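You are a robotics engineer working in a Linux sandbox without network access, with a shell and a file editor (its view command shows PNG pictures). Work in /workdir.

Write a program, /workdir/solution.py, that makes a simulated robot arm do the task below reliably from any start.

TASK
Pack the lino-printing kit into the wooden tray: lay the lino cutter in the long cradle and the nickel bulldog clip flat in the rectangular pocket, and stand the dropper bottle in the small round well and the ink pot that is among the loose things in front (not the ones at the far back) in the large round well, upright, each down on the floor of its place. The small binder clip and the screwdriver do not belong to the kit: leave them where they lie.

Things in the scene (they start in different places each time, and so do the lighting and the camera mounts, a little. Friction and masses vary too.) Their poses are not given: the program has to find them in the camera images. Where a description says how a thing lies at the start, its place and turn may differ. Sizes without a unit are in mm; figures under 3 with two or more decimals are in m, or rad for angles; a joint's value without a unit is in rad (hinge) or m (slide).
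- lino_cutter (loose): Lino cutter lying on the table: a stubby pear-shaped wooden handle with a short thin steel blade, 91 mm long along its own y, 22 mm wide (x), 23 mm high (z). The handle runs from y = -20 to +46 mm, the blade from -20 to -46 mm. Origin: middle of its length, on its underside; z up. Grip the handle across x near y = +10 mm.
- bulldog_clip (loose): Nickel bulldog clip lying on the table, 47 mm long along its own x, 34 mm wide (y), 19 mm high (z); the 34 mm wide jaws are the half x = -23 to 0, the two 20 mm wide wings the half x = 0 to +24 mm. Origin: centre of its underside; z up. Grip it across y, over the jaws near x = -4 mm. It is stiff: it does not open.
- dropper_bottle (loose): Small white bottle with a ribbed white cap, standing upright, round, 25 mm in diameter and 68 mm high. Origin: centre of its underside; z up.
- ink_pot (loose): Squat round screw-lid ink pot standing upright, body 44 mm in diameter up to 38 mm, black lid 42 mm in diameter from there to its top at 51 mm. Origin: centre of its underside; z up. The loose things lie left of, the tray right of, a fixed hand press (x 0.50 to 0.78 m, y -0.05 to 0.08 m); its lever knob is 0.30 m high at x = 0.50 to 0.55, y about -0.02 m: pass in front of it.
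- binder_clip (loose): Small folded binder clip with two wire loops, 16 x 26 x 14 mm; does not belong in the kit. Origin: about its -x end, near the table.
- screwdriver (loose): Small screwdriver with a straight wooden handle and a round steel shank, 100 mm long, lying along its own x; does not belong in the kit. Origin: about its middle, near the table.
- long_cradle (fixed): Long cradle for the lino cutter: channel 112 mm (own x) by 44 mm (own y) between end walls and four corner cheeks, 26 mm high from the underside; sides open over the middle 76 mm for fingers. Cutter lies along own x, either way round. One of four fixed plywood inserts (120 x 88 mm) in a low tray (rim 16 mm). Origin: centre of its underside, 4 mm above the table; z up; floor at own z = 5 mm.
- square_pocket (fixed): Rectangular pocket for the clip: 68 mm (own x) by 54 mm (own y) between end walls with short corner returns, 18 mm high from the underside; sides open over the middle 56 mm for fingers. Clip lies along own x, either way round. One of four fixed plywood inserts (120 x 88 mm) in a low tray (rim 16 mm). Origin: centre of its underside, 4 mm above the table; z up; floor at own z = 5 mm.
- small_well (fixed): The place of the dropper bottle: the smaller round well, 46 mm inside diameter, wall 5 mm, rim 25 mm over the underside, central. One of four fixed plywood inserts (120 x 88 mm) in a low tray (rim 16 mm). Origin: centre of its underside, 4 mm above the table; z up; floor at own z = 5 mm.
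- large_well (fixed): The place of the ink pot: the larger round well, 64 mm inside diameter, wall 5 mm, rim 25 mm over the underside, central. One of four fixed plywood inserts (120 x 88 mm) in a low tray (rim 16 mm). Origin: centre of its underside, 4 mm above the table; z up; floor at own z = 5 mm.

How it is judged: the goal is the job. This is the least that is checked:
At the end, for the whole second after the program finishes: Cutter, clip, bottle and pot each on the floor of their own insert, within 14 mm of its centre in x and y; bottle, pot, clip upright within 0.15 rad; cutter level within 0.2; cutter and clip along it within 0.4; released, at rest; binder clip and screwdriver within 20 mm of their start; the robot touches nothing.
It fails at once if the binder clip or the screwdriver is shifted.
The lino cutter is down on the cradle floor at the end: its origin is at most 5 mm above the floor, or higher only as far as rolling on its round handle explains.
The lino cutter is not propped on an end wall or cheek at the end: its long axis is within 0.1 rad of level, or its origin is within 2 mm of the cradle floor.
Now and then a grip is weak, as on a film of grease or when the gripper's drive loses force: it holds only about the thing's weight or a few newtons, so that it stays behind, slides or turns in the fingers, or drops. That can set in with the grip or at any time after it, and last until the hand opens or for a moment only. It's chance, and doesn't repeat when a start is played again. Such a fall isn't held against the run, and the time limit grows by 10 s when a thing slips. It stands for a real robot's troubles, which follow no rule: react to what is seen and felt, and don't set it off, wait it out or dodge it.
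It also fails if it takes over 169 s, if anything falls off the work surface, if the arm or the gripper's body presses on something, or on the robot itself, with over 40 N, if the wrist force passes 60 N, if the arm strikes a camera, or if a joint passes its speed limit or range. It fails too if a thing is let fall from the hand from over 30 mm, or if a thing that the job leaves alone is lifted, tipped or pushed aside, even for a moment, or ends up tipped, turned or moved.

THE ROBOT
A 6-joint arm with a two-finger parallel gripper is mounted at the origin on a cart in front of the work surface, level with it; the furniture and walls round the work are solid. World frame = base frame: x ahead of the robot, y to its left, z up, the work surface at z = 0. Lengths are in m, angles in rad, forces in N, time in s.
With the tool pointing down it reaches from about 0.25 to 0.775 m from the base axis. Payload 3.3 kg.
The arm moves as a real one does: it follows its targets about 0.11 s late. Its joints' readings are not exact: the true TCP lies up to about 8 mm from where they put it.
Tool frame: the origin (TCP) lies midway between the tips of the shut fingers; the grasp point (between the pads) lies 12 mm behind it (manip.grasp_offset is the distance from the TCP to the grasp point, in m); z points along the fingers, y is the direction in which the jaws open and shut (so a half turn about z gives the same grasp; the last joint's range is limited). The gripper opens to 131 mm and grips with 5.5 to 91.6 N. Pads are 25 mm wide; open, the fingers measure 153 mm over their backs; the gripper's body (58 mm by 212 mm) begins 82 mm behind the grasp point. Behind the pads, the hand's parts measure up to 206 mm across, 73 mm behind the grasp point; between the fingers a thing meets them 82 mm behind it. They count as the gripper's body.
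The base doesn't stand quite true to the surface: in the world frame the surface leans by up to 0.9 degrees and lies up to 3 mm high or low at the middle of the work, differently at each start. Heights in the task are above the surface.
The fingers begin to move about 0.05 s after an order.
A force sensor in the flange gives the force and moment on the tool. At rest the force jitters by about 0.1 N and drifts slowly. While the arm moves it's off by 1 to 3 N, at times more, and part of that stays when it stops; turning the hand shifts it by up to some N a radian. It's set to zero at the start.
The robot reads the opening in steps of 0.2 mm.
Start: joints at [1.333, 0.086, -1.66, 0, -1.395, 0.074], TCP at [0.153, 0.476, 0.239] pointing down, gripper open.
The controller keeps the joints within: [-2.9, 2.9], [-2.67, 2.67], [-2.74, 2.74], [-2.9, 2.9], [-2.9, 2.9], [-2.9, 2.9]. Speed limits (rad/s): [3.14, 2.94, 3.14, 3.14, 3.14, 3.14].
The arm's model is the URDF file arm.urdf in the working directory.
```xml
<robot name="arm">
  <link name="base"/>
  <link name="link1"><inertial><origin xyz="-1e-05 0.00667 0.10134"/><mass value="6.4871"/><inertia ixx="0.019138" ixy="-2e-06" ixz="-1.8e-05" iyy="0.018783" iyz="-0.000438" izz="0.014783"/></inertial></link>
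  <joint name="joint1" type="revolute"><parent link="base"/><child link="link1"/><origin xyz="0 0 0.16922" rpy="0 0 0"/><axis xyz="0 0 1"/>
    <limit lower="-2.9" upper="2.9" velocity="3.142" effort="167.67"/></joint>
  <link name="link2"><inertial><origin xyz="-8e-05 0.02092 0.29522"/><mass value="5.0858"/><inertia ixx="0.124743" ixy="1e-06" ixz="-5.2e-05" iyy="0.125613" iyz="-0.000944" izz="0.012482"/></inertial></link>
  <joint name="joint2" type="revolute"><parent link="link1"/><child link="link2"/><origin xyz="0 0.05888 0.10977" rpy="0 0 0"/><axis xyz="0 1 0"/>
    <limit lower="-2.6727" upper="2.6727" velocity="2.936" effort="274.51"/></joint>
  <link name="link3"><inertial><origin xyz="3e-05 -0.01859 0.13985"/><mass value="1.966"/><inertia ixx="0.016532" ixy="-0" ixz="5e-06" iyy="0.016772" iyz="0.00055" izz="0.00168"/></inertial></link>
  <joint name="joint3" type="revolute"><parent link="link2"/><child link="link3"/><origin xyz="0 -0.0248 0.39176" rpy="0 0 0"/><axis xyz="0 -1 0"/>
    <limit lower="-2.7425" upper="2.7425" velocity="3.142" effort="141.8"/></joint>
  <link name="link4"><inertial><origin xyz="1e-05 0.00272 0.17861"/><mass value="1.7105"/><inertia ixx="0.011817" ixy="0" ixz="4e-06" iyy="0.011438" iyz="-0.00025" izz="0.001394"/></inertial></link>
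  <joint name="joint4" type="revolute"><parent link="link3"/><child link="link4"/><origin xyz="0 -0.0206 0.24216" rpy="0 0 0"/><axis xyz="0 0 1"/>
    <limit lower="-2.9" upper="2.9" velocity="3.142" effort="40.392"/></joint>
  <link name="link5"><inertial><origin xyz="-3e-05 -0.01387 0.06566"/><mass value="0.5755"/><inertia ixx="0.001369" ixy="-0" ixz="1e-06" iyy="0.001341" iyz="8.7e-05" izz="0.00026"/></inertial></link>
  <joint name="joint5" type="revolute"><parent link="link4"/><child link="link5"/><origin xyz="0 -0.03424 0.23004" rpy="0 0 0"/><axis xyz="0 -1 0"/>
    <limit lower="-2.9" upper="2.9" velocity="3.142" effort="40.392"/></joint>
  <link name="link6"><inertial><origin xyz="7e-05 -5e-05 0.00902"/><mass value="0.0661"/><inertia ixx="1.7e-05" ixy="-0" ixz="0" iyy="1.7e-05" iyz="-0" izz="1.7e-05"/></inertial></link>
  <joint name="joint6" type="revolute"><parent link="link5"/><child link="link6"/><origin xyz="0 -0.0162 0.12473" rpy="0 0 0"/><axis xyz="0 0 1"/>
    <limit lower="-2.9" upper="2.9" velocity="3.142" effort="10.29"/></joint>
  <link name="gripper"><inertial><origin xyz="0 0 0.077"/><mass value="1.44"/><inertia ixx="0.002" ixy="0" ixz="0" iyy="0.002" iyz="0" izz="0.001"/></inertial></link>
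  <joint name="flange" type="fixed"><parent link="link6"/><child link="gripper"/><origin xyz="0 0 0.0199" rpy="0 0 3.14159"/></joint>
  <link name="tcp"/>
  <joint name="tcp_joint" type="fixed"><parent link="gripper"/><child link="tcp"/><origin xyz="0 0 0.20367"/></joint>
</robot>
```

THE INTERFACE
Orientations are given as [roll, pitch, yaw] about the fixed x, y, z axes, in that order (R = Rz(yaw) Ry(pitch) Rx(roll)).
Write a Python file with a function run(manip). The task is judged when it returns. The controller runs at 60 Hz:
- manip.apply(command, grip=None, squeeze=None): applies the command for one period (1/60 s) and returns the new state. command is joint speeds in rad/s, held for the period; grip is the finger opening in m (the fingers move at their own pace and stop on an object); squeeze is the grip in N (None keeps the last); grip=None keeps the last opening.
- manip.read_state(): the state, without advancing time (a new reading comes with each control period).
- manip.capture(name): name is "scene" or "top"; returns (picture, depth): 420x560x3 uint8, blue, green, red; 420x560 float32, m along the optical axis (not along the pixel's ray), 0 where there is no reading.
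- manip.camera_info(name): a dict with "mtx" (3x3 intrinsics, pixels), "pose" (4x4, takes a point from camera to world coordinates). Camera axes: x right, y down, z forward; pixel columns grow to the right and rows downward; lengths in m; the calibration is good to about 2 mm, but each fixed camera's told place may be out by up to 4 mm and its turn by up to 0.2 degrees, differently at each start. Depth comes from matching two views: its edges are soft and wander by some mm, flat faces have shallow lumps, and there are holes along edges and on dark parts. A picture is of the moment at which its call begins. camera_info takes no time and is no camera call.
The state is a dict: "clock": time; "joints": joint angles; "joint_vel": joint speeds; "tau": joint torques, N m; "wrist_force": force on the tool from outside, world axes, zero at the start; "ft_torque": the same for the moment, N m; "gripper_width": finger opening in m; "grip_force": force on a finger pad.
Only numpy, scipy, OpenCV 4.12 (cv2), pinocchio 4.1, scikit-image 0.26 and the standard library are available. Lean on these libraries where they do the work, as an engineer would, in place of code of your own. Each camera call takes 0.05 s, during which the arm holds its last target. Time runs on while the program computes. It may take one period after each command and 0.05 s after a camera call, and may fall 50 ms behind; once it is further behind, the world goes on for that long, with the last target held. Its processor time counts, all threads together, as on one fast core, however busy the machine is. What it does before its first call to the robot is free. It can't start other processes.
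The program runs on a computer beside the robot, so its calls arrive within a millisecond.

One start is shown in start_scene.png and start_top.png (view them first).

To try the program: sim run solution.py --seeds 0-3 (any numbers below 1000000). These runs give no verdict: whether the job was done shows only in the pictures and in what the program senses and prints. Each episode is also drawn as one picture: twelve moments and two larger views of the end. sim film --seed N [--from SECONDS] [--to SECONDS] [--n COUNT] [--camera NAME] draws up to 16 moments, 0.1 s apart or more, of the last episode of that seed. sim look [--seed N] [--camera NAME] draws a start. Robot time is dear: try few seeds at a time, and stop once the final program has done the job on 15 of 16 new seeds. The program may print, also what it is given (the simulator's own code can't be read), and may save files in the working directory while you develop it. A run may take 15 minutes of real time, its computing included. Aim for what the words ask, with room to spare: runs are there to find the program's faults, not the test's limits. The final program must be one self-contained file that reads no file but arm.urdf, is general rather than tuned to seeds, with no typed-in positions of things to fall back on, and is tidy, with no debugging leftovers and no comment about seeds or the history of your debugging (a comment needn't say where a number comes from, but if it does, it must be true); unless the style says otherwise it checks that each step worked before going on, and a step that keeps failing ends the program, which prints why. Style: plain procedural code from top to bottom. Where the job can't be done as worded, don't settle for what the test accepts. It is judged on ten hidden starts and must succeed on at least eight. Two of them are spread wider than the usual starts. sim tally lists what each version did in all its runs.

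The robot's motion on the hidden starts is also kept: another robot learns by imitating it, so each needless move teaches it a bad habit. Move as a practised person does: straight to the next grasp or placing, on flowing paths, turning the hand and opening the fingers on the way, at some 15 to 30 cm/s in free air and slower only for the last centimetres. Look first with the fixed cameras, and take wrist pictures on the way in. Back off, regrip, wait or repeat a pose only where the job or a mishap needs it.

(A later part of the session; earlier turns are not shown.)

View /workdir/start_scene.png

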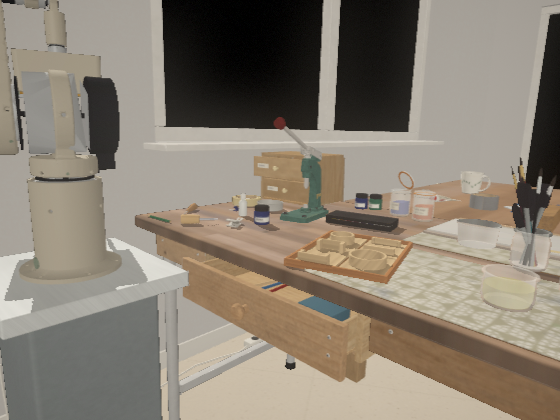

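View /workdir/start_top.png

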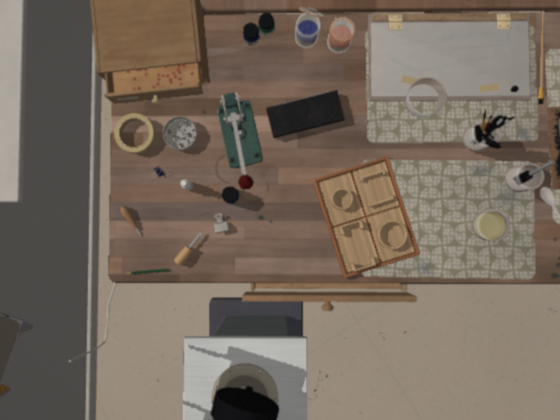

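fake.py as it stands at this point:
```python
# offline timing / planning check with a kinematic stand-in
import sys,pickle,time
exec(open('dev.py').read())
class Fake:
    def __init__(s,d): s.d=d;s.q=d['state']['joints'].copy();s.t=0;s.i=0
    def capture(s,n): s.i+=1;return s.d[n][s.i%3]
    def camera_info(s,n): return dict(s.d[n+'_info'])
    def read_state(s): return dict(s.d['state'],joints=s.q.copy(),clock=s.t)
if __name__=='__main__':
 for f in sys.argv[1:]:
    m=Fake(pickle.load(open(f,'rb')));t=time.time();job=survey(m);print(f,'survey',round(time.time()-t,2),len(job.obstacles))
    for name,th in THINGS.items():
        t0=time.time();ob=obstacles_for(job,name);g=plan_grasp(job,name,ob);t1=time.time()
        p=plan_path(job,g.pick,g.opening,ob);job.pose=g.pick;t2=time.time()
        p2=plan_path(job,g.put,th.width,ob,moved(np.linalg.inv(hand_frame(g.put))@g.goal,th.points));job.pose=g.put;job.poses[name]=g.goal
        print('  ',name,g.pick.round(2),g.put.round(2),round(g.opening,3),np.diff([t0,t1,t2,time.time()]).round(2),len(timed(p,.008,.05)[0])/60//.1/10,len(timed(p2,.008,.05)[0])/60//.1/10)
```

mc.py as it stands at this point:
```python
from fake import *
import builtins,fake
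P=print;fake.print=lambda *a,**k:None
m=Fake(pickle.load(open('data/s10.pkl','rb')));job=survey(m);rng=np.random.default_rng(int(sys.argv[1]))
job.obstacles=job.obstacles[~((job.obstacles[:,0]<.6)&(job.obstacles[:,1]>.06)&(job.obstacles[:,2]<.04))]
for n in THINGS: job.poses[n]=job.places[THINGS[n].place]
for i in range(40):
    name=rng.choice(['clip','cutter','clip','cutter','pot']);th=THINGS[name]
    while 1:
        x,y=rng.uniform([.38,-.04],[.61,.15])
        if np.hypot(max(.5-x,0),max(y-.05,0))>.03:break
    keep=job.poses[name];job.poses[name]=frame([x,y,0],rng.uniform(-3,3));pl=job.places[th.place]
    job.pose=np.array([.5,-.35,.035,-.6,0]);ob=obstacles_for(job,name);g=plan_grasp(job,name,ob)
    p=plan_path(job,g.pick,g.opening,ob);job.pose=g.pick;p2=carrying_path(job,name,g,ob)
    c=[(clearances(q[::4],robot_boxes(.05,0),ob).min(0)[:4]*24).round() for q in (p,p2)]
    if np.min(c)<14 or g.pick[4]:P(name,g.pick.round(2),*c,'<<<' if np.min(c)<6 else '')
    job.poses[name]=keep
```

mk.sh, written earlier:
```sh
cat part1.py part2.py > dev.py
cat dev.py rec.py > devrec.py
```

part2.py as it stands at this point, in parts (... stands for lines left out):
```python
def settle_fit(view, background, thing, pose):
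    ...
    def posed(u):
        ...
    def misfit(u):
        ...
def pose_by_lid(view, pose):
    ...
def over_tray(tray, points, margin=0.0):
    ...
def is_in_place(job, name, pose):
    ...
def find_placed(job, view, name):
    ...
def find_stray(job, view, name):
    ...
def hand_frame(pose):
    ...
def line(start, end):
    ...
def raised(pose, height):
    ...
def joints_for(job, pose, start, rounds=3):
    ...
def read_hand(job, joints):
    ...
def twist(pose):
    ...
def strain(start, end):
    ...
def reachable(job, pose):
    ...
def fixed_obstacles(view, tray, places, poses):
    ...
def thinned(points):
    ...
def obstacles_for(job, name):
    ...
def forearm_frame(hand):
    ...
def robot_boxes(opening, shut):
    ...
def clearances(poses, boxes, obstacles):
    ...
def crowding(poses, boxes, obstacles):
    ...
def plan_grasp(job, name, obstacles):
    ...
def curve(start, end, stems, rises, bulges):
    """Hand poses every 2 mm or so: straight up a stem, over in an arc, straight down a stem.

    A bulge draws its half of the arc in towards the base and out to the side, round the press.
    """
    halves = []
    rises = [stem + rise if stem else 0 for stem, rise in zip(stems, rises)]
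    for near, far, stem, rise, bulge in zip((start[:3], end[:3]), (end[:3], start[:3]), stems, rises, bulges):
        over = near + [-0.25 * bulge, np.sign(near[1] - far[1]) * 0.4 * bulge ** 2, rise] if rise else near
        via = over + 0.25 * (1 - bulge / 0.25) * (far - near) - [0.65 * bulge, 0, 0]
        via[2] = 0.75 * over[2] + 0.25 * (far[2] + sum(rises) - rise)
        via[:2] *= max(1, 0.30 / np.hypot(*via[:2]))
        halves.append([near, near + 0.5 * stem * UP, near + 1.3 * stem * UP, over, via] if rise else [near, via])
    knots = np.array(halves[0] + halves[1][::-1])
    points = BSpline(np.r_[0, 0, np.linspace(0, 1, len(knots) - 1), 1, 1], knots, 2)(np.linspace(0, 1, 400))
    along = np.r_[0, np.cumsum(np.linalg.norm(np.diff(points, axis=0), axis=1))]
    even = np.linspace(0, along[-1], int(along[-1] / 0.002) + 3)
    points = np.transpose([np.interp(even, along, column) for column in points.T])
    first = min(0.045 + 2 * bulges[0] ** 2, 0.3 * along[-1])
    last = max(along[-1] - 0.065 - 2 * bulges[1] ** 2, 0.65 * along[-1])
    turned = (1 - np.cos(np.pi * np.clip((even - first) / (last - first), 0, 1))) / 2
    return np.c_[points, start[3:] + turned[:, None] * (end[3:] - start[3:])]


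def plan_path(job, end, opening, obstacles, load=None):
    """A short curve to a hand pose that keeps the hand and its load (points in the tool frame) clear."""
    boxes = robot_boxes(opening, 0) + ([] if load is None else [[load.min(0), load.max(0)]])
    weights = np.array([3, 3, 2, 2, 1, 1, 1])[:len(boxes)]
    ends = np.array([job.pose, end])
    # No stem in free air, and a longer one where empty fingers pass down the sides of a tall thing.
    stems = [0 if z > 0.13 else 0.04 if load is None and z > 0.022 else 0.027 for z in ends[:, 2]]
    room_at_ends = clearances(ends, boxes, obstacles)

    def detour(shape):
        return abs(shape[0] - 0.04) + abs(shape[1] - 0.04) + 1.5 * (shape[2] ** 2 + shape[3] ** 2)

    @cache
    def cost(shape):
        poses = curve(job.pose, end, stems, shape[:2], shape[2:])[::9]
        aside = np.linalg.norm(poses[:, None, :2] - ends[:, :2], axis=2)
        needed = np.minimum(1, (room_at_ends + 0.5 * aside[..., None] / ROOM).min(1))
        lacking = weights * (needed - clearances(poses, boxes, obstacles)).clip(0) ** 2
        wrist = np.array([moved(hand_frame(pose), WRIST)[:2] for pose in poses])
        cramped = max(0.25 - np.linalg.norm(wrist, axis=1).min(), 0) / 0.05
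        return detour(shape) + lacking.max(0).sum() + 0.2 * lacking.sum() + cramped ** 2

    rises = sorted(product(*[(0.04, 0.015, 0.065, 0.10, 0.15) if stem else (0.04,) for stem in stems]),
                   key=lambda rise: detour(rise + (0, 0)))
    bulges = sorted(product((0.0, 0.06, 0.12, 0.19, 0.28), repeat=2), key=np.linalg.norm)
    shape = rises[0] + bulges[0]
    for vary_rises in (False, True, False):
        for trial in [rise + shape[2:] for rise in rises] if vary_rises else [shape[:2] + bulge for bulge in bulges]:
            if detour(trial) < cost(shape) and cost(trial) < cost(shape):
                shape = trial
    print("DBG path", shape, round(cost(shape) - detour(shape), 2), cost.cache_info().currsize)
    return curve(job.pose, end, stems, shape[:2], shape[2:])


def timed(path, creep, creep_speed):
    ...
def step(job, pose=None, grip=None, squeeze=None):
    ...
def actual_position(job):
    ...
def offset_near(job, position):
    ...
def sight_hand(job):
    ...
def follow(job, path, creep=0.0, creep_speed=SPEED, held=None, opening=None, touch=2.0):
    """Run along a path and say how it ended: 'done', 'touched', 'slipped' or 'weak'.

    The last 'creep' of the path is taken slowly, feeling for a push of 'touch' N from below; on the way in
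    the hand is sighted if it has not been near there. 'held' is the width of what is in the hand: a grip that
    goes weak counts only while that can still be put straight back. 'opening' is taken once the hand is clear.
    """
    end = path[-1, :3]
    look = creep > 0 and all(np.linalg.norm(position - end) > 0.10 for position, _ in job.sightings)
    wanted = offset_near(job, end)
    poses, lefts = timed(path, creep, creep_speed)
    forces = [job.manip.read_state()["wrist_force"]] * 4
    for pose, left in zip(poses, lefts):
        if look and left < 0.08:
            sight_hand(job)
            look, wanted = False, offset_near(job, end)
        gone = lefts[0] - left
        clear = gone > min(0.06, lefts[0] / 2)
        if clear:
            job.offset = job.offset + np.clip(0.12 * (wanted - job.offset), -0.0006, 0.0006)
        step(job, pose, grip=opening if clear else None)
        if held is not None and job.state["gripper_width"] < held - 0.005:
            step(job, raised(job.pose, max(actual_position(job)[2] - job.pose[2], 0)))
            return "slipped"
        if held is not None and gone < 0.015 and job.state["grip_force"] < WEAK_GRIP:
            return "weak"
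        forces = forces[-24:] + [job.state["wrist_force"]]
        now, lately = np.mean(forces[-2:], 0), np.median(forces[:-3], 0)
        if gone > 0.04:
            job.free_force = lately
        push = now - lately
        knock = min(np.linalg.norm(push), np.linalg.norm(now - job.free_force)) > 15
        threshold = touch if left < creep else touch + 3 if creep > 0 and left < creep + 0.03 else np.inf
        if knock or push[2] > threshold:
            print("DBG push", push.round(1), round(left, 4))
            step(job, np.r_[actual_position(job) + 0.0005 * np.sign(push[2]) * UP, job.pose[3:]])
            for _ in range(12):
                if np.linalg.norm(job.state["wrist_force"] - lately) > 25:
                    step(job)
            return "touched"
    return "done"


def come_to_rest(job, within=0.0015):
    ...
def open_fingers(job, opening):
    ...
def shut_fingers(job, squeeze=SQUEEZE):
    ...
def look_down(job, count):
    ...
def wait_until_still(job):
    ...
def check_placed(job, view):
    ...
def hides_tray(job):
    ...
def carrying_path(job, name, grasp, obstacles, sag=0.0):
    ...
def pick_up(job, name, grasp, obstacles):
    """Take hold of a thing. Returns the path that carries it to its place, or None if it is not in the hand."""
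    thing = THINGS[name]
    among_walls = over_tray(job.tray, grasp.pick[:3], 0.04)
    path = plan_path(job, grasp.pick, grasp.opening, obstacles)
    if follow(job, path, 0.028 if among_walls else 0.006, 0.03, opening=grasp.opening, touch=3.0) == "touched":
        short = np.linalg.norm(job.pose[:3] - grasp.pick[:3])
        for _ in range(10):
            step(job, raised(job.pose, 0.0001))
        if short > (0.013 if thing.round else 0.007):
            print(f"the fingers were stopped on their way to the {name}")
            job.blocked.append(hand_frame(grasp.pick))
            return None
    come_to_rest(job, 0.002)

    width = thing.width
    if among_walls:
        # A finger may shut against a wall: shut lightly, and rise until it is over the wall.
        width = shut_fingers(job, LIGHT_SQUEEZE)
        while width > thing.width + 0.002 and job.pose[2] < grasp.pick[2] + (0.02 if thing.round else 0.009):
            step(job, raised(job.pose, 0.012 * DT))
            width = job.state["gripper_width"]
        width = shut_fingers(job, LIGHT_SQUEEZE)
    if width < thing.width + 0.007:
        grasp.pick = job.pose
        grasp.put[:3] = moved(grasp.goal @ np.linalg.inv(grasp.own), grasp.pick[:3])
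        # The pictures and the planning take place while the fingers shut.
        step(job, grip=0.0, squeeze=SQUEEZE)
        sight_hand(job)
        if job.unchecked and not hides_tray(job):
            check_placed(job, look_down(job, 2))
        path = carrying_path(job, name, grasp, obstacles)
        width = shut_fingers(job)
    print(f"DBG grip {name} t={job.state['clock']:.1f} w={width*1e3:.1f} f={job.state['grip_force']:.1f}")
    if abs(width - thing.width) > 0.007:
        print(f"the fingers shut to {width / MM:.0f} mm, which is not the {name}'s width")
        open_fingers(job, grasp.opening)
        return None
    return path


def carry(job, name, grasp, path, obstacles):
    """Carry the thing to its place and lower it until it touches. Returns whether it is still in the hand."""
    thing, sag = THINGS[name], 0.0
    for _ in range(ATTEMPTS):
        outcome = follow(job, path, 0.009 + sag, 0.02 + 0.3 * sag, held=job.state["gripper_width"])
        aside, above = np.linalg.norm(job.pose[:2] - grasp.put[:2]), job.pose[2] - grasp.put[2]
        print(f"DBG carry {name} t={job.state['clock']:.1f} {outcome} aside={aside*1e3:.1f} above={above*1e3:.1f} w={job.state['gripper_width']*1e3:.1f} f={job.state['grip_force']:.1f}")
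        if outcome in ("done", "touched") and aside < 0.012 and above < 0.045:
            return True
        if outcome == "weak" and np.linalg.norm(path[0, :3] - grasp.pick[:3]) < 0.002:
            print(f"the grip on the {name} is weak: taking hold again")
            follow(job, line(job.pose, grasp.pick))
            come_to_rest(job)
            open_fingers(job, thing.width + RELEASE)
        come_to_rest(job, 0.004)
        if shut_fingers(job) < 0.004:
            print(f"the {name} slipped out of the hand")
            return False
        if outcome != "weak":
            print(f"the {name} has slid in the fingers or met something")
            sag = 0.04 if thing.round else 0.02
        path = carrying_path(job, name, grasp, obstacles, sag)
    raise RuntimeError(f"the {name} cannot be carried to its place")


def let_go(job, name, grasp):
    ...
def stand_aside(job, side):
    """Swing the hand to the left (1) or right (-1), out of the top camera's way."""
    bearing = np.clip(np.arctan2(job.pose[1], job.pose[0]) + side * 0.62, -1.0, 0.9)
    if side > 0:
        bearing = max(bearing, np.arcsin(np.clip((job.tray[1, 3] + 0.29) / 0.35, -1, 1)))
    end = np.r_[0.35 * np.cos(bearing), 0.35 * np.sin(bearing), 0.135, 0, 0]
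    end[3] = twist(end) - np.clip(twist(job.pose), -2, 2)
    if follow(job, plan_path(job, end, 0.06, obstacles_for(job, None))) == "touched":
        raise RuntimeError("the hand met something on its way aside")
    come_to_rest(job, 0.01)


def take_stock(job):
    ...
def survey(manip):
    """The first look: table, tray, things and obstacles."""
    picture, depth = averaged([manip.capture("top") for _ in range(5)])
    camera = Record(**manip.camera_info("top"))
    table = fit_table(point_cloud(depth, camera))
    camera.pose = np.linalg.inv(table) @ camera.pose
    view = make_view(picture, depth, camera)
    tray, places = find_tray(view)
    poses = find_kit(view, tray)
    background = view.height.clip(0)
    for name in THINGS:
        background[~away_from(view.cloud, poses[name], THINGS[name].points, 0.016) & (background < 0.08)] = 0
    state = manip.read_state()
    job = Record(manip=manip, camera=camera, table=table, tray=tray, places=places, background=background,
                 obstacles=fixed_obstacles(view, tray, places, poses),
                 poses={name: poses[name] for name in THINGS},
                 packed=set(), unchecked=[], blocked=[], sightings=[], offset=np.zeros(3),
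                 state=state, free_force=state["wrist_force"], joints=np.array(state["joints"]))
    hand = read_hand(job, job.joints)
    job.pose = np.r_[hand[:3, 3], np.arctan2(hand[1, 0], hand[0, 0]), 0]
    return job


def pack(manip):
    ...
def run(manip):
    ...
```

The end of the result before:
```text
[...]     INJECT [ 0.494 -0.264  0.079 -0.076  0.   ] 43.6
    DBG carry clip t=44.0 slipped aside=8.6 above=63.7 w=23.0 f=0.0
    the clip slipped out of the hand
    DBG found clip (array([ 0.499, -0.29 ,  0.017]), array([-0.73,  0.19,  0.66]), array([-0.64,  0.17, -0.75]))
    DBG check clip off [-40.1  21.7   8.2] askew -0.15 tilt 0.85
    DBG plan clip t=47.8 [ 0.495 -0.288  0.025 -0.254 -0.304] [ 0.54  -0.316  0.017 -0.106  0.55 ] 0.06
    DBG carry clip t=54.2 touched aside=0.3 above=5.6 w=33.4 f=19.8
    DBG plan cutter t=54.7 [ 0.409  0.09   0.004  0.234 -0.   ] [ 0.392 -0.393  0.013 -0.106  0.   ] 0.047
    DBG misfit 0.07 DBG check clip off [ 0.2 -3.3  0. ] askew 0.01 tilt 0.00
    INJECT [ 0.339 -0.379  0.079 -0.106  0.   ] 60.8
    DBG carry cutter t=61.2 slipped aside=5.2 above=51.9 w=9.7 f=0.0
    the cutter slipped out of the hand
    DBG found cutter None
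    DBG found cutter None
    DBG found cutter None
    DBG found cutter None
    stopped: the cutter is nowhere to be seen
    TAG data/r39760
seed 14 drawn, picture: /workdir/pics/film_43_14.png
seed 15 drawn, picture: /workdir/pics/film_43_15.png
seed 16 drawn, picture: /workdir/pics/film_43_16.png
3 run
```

```bash
cd /workdir; sim film --seed 15 --from 25.6 --to 28.6 --n 8 --camera top; sim film --seed 16 --from 60.7 --to 63.5 --n 8 --camera scene; python - <<'E'
import cv2,glob,os,numpy as np
f=sorted(glob.glob('pics/part_*'),key=os.path.getmtime)[-2:]
a=[cv2.imread(x) for x in f]+[cv2.imread(f'pics/film_43_{k}.png')[675:] for k in (15,16)]
cv2.imwrite('pics/c.png',np.vstack([cv2.resize(x,(1200,x.shape[0]*1200//x.shape[1])) for x in a]))
E
```

View /workdir/pics/c.png

```text
picture: /workdir/pics/part_2_15.png
picture: /workdir/pics/part_3_16.png
```

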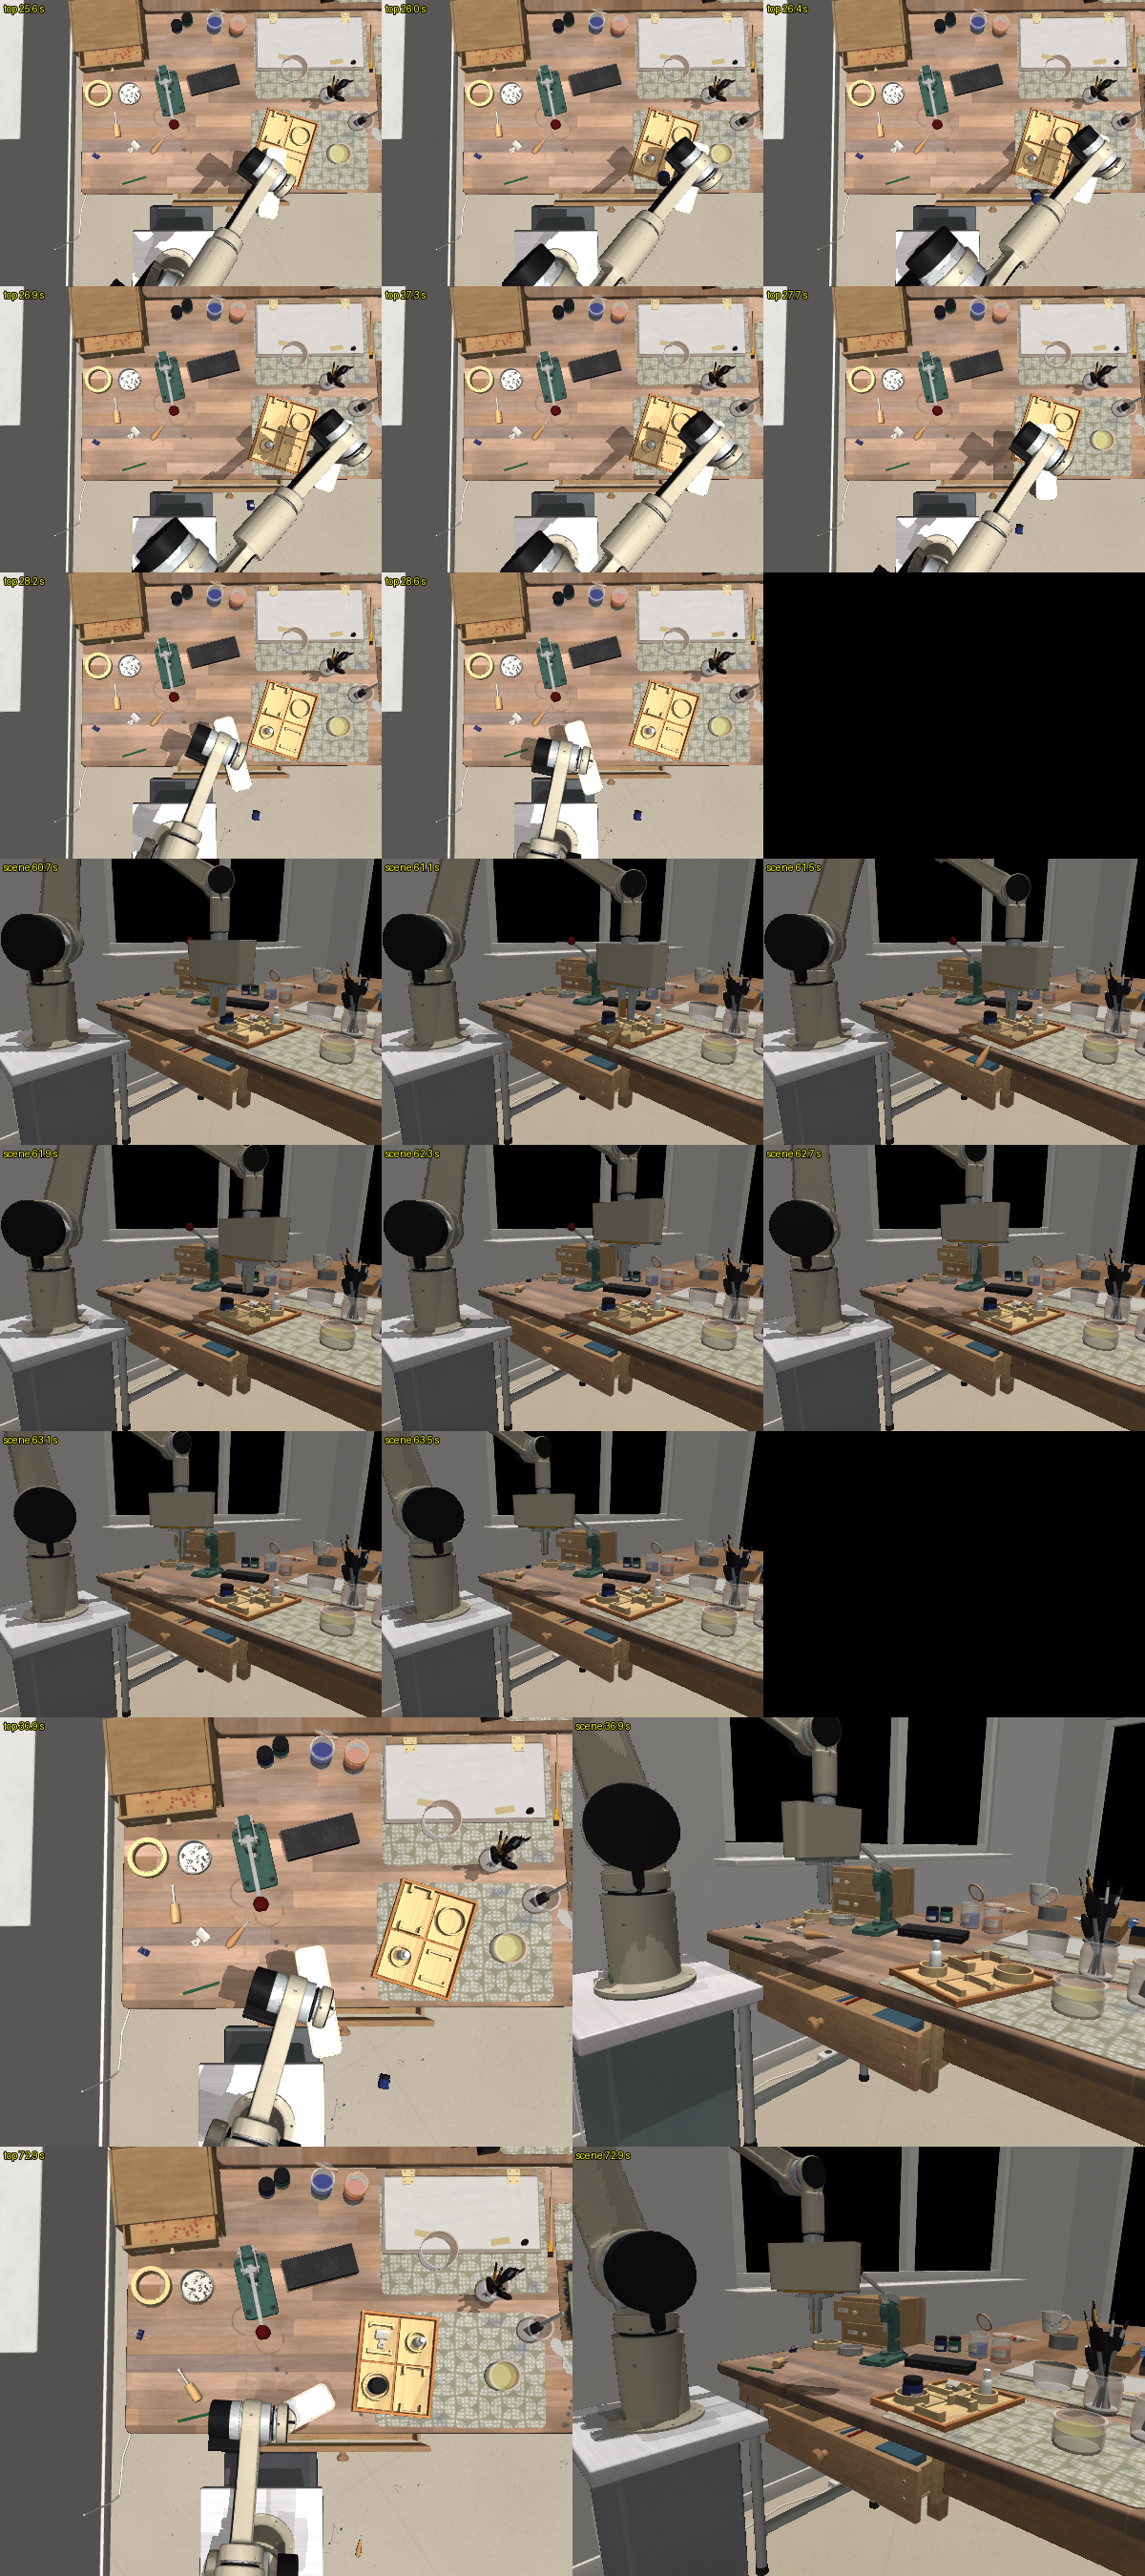

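```bash
cd /workdir; python - <<'E'
s=open('part2.py').read()
def sub(a,b):
    global s
    assert a in s,a
    s=s.replace(a,b)
sub("""        return detour(shape) + lacking.max(0).sum() + 0.2 * lacking.sum() + cramped ** 2""",
"""        brink = 0 if load is None else np.mean((1 - (poses[:, 0] - job.front_edge) / 0.11).clip(0) ** 2)
        return detour(shape) + lacking.max(0).sum() + 0.2 * lacking.sum() + cramped ** 2 + 3 * brink""")
sub('''keeps the hand and its load (points in the tool frame) clear."""''','''keeps the robot clear, and its load (points in the tool frame)
    clear and back from the table's edge.
    """''')
sub('''    state = manip.read_state()
    job =''','''    x, y, z = view.cloud.reshape(-1, 3).T
    front_edge = np.percentile(x[(np.abs(z) < 0.005) & (np.abs(y) < 0.3) & (x > 0.2)], 1)
    state = manip.read_state()
    job =''')
sub("background=background,\n","background=background,\n                 front_edge=front_edge, ")
sub("front_edge=front_edge,                  obstacles","front_edge=front_edge, obstacles")
sub("""            return "touched"
""","""            return "touched" if push[2] > touch else "knocked"
""")
sub("'done', 'touched', 'slipped' or 'weak'","'done', 'touched' (from below), 'knocked', 'slipped' or 'weak'")
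sub('touch=3.0) == "touched"','touch=3.0) != "done"')
sub('None))) == "touched"','None))) != "done"')
sub("and above < 0.045:","and above < 0.065:")
sub("for vary_rises in (False, True, False):","for vary_rises in (False, True, False):")
sub("""    shape = rises[0] + bulges[0]
""","""    # Bulges and rises are varied in turn; the far end's rise is tried first, as going over is often shorter.
    shape = rises[0] + bulges[0]
""") if False else None
open('part2.py','w').write(s)
E
sh mk.sh; cat > t16.py <<'E'
from fake import *
import fake;fake.print=lambda *a,**k:None
a=np.zeros((1400,1800,3),np.uint8)
for k,f in enumerate((0,1,2,4,7,11)):
    m=Fake(pickle.load(open(f'data/s{f}.pkl','rb')));job=survey(m);ox,oy=k%2*900,k//2*460
    px=lambda p:(int(ox+(.42-p[1])*900),int(oy+(.75-p[0])*900))
    for p in job.obstacles:
        if p[0]<.72 and -.56<p[1]<.4: cv2.circle(a,px(p),2,(90,90,90) if p[2]<.1 else (0,0,255),-1)
    cv2.line(a,px([job.front_edge,.4]),px([job.front_edge,-.55]),(255,255,255))
    for (name,th),c in zip(THINGS.items(),((255,255,255),(255,100,0),(0,255,0),(0,200,255))):
        ob=obstacles_for(job,name);g=plan_grasp(job,name,ob);p=plan_path(job,g.pick,g.opening,ob);job.pose=g.pick;p2=carrying_path(job,name,g,ob);job.pose=g.put;job.poses[name]=g.goal
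        for q in p[::4]:
            if q[1]<.42:cv2.circle(a,px(q),1,c,-1)
        for q in p2:cv2.circle(a,px(q),1,c,-1)
        cv2.putText(a,'%d/%d'%(p[:,2].max()*1e3,p2[:,2].max()*1e3),px(g.put),0,.45,c)
cv2.imwrite('pics/c.png',a)
E
OMP_NUM_THREADS=1 python t16.py
```

View /workdir/pics/c.png

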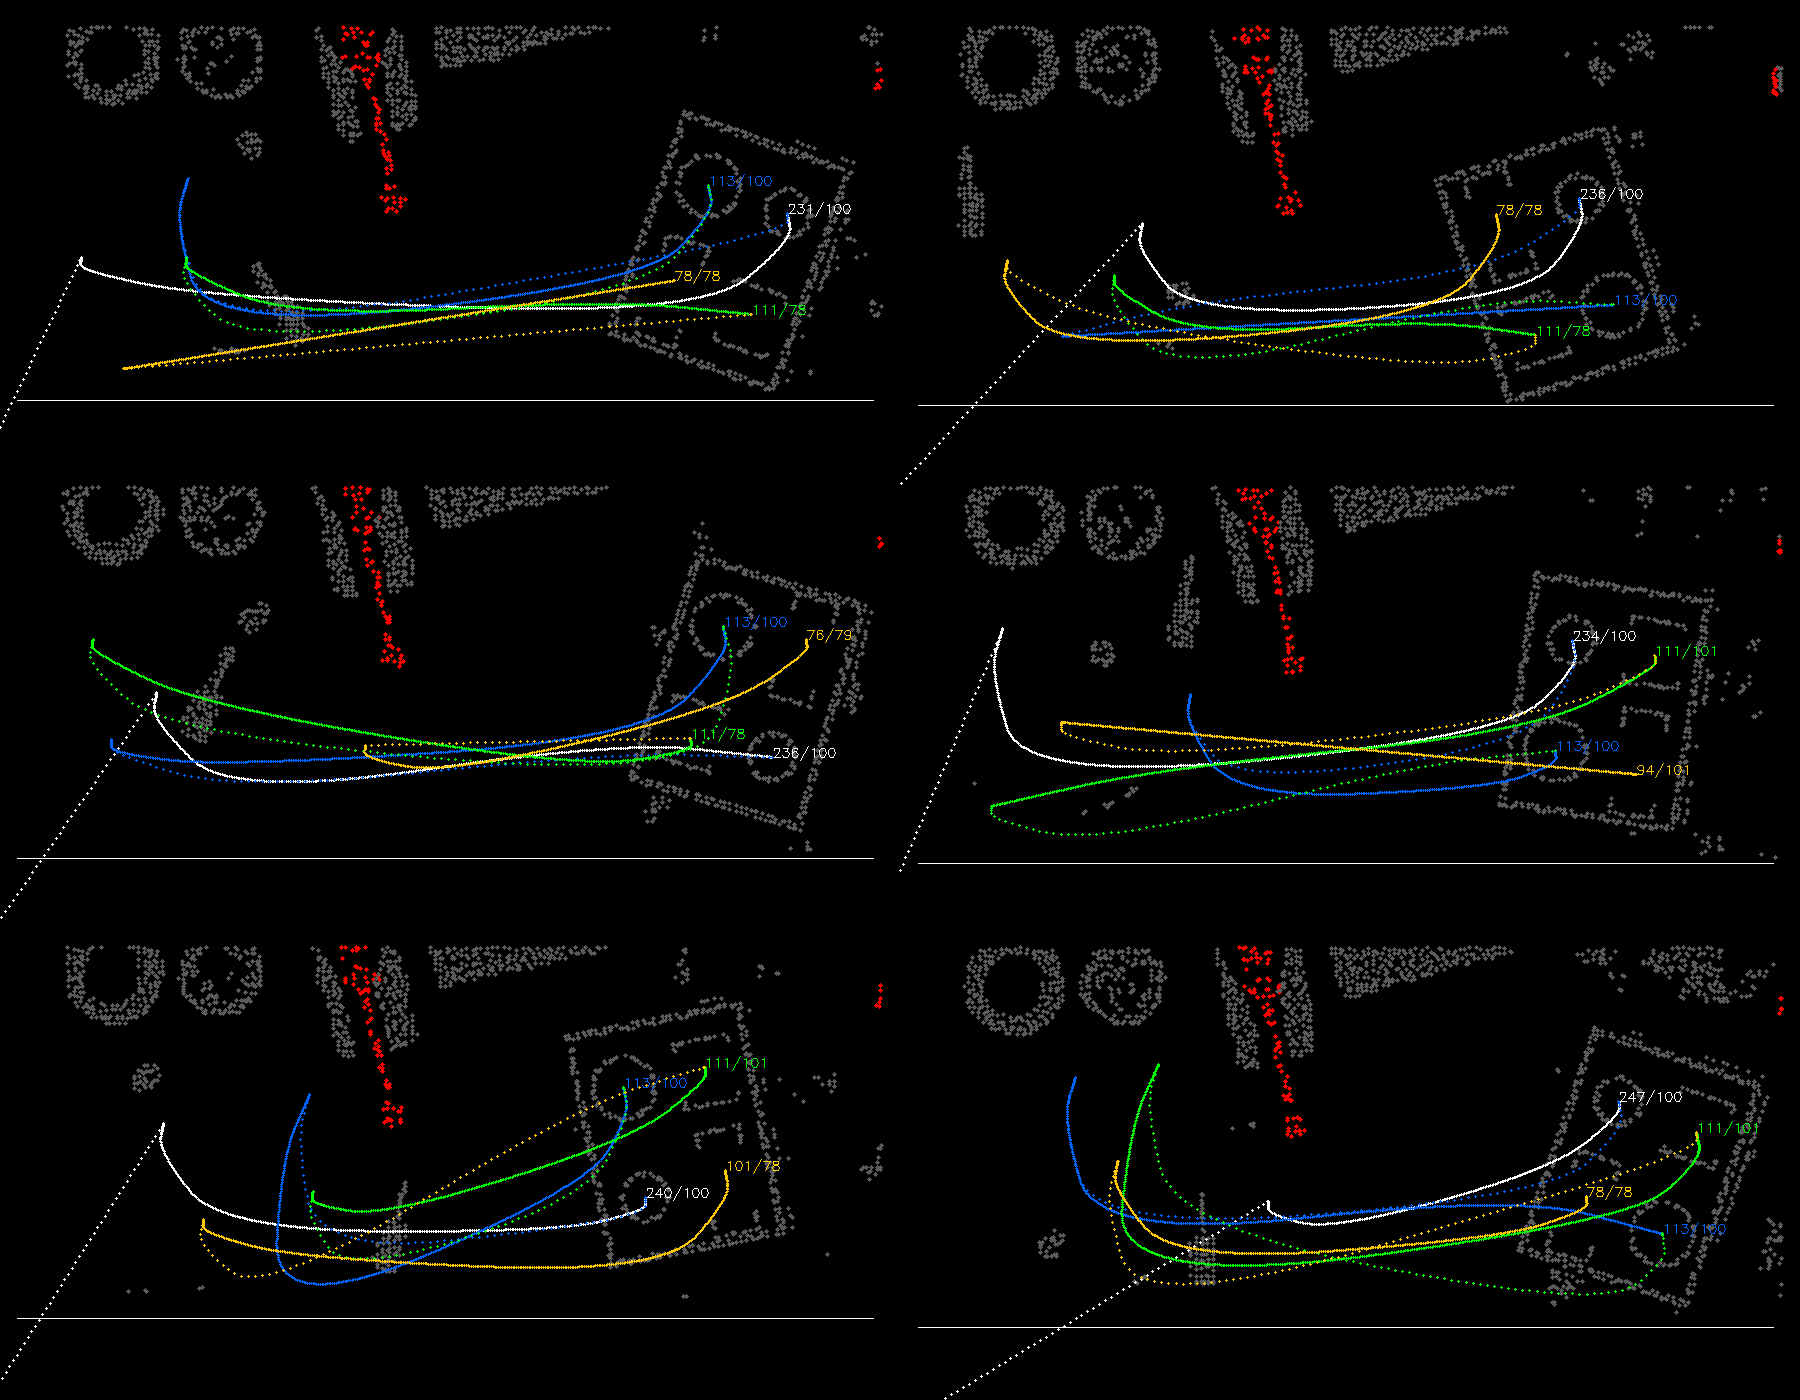

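```bash
cd /workdir; python - <<'E'
s=open('part2.py').read()
def sub(a,b):
    global s
    assert a in s,a
    s=s.replace(a,b)
sub("via = over + 0.25 * (1 - bulge / 0.25) * (far - near) - [0.65 * bulge, 0, 0]","via = over + 0.32 * (1 - (bulge / 0.28) ** 3) * (far - near) - [0.65 * bulge, 0, 0]")
sub("0.4 * bulge ** 2, rise]","1.4 * bulge ** 3, rise]")
sub("+ 1.5 * (shape[2] ** 2","+ 2.5 * (shape[2] ** 2")
sub("(0.0, 0.06, 0.12, 0.19, 0.28)","(0.0, 0.05, 0.10, 0.16, 0.22, 0.28)")
sub("    shape = rises[0] + bulges[0]\n","    shape = (0.065, 0.065) + bulges[0]\n")
open('part2.py','w').write(s)
E
sh mk.sh; export OMP_NUM_THREADS=1; for i in 1 2 3; do python mc.py $i > mc$i.txt & done; python t16.py; wait; cat mc?.txt | grep -v "24. 24. 24. 2.\.\] \[24. 24. 24. 2"; python fake.py data/s{0,7,10,11}.pkl
```

View /workdir/pics/c.png

```text
clip [ 0.41  0.04  0.    1.36 -0.  ] [24. 24. 24. 12.] [24. 24. 24. 12.] 
cutter [ 0.58  0.09  0.   -0.81  0.  ] [24. 24. 24. 13.] [24. 24. 24. 11.] 
clip [ 0.59  0.09  0.01  0.   -0.4 ] [24. 24. 24.  7.] [24. 24. 24.  7.] 
clip [0.41 0.04 0.   1.02 0.  ] [24. 24. 24. 15.] [24. 24. 24. 13.] 
cutter [ 0.41 -0.02  0.    1.21  0.  ] [24. 24. 24. 18.] [24. 24. 24. 13.] 
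cutter [ 0.4  -0.03  0.   -1.14 -0.  ] [24. 24. 24. 14.] [24. 24. 24. 11.] 
cutter [ 0.5   0.1   0.    0.53 -0.  ] [24. 24. 24. 13.] [24. 24. 24. 11.] 
cutter [0.43 0.06 0.   1.01 0.  ] [24. 24. 24. 12.] [24. 24. 24. 10.] 
cutter [0.58 0.1  0.   1.1  0.  ] [24. 24. 24.  7.] [24. 24. 24.  7.] 
cutter [ 0.6   0.09  0.    1.42 -0.  ] [24. 24. 24.  9.] [24. 24. 24.  9.] 
clip [ 0.43  0.06  0.    0.89 -0.  ] [24. 24. 24. 13.] [24. 24. 24. 12.] 
data/s0.pkl survey 0.98 3369
DBG path (0.04, 0.04, 0.0, 0.0) 0.0 2
DBG path (0.04, 0.04, 0.1, 0.05) 0.01 16
   bottle [0.46 0.33 0.03 0.79 0.  ] [ 0.51 -0.45  0.03 -0.6   0.  ] 0.051 [0.03 0.01 0.16] 2.3 4.2
DBG path (0.04, 0.04, 0.05, 0.22) 0.0 38
DBG path (0.04, 0.04, 0.22, 0.1) 0.04 50
   pot [0.55 0.21 0.03 0.52 0.  ] [ 0.54 -0.37  0.03 -0.34  0.  ] 0.07 [0.03 0.34 0.44] 4.2 3.8
DBG path (0.04, 0.04, 0.1, 0.1) 0.0 18
DBG path (0.04, 0.04, 0.05, 0.0) 0.01 8
   clip [ 0.46  0.21  0.   -0.57 -0.  ] [ 0.4  -0.42  0.01 -0.34  0.  ] 0.06 [0.01 0.15 0.07] 3.6 3.6
DBG path (0.04, 0.04, 0.0, 0.0) 0.0 2
DBG path (0.04, 0.04, 0.0, 0.0) 0.42 95
   cutter [0.34 0.28 0.   1.25 0.  ] [ 0.44 -0.33  0.01 -0.34  0.  ] 0.047 [0.01 0.02 0.84] 3.8 3.6
data/s7.pkl survey 0.87 3528
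DBG path (0.04, 0.04, 0.0, 0.0) 0.0 2
DBG path (0.04, 0.04, 0.1, 0.05) 0.0 16
   bottle [0.52 0.24 0.03 0.52 0.  ] [ 0.44 -0.3   0.03 -0.59  0.  ] 0.051 [0.03 0.01 0.13] 2.7 3.3
DBG path (0.04, 0.04, 0.1, 0.16) 0.0 30
DBG path (0.04, 0.04, 0.22, 0.16) 0.06 71
   pot [ 0.56  0.08  0.03 -1.05  0.  ] [ 0.56 -0.27  0.03 -1.64  0.  ] 0.07 [0.03 0.22 0.58] 3.0 3.2
DBG path (0.04, 0.04, 0.1, 0.1) 0.0 18
DBG path (0.04, 0.065, 0.05, 0.05) 0.0 10
   clip [ 0.45  0.07  0.    0.   -0.  ] [ 0.59 -0.36  0.01  0.19  0.  ] 0.06 [0.01 0.13 0.08] 2.9 3.0
DBG path (0.065, 0.04, 0.0, 0.1) 0.0 14
DBG path (0.065, 0.065, 0.05, 0.0) 0.03 18
   cutter [0.42 0.19 0.   0.88 0.  ] [ 0.47 -0.39  0.01  0.19  0.  ] 0.047 [0.01 0.12 0.15] 3.5 3.5
data/s10.pkl survey 0.85 3527
DBG path (0.04, 0.04, 0.0, 0.0) 0.0 2
DBG path (0.04, 0.04, 0.16, 0.0) 0.14 76
   bottle [0.52 0.19 0.03 0.52 0.  ] [ 0.39 -0.44  0.03 -0.77  0.  ] 0.051 [0.03 0.02 0.7 ] 2.8 3.8
DBG path (0.04, 0.04, 0.0, 0.0) 0.0 2
DBG path (0.04, 0.04, 0.0, 0.0) 0.01 8
   pot [0.39 0.19 0.03 0.52 0.  ] [ 0.51 -0.47  0.03 -0.77  0.  ] 0.07 [0.03 0.02 0.08] 3.8 3.8
DBG path (0.04, 0.015, 0.1, 0.1) 0.42 95
DBG path (0.015, 0.1, 0.16, 0.0) 0.41 95
   clip [ 0.55  0.11  0.01  0.47 -0.55] [ 0.53 -0.38  0.02 -0.25 -0.55] 0.06 [0.17 0.87 0.87] 3.6 3.5
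DBG path (0.04, 0.04, 0.16, 0.22) 0.0 46
DBG path (0.04, 0.04, 0.22, 0.05) 0.07 59
   cutter [0.57 0.23 0.   1.5  0.  ] [ 0.42 -0.35  0.01 -0.25  0.  ] 0.047 [0.02 0.39 0.52] 4.2 3.8
data/s11.pkl survey 0.98 3773
DBG path (0.04, 0.04, 0.0, 0.0) 0.0 2
DBG path (0.04, 0.04, 0.05, 0.05) 0.0 8
   bottle [0.44 0.01 0.03 0.   0.  ] [ 0.55 -0.38  0.03 -0.59  0.  ] 0.051 [0.03 0.02 0.06] 3.0 2.8
DBG path (0.04, 0.04, 0.16, 0.22) 0.0 48
DBG path (0.04, 0.04, 0.16, 0.0) 0.0 22
   pot [0.58 0.22 0.03 0.52 0.  ] [ 0.4  -0.43  0.03 -0.59  0.  ] 0.07 [0.03 0.4  0.22] 4.1 3.9
DBG path (0.04, 0.04, 0.05, 0.22) 0.0 36
DBG path (0.04, 0.065, 0.22, 0.16) 0.03 63
   clip [ 0.59  0.13  0.   -1.03  0.  ] [ 0.51 -0.47  0.01 -0.33  0.  ] 0.054 [0.06 0.32 0.64] 3.8 4.0
DBG path (0.04, 0.04, 0.05, 0.16) 0.0 24
DBG path (0.04, 0.04, 0.1, 0.05) 0.01 16
   cutter [ 0.48  0.18  0.   -0.91  0.  ] [ 0.44 -0.34  0.01 -0.33  0.  ] 0.047 [0.02 0.2  0.13] 3.8 3.3
```

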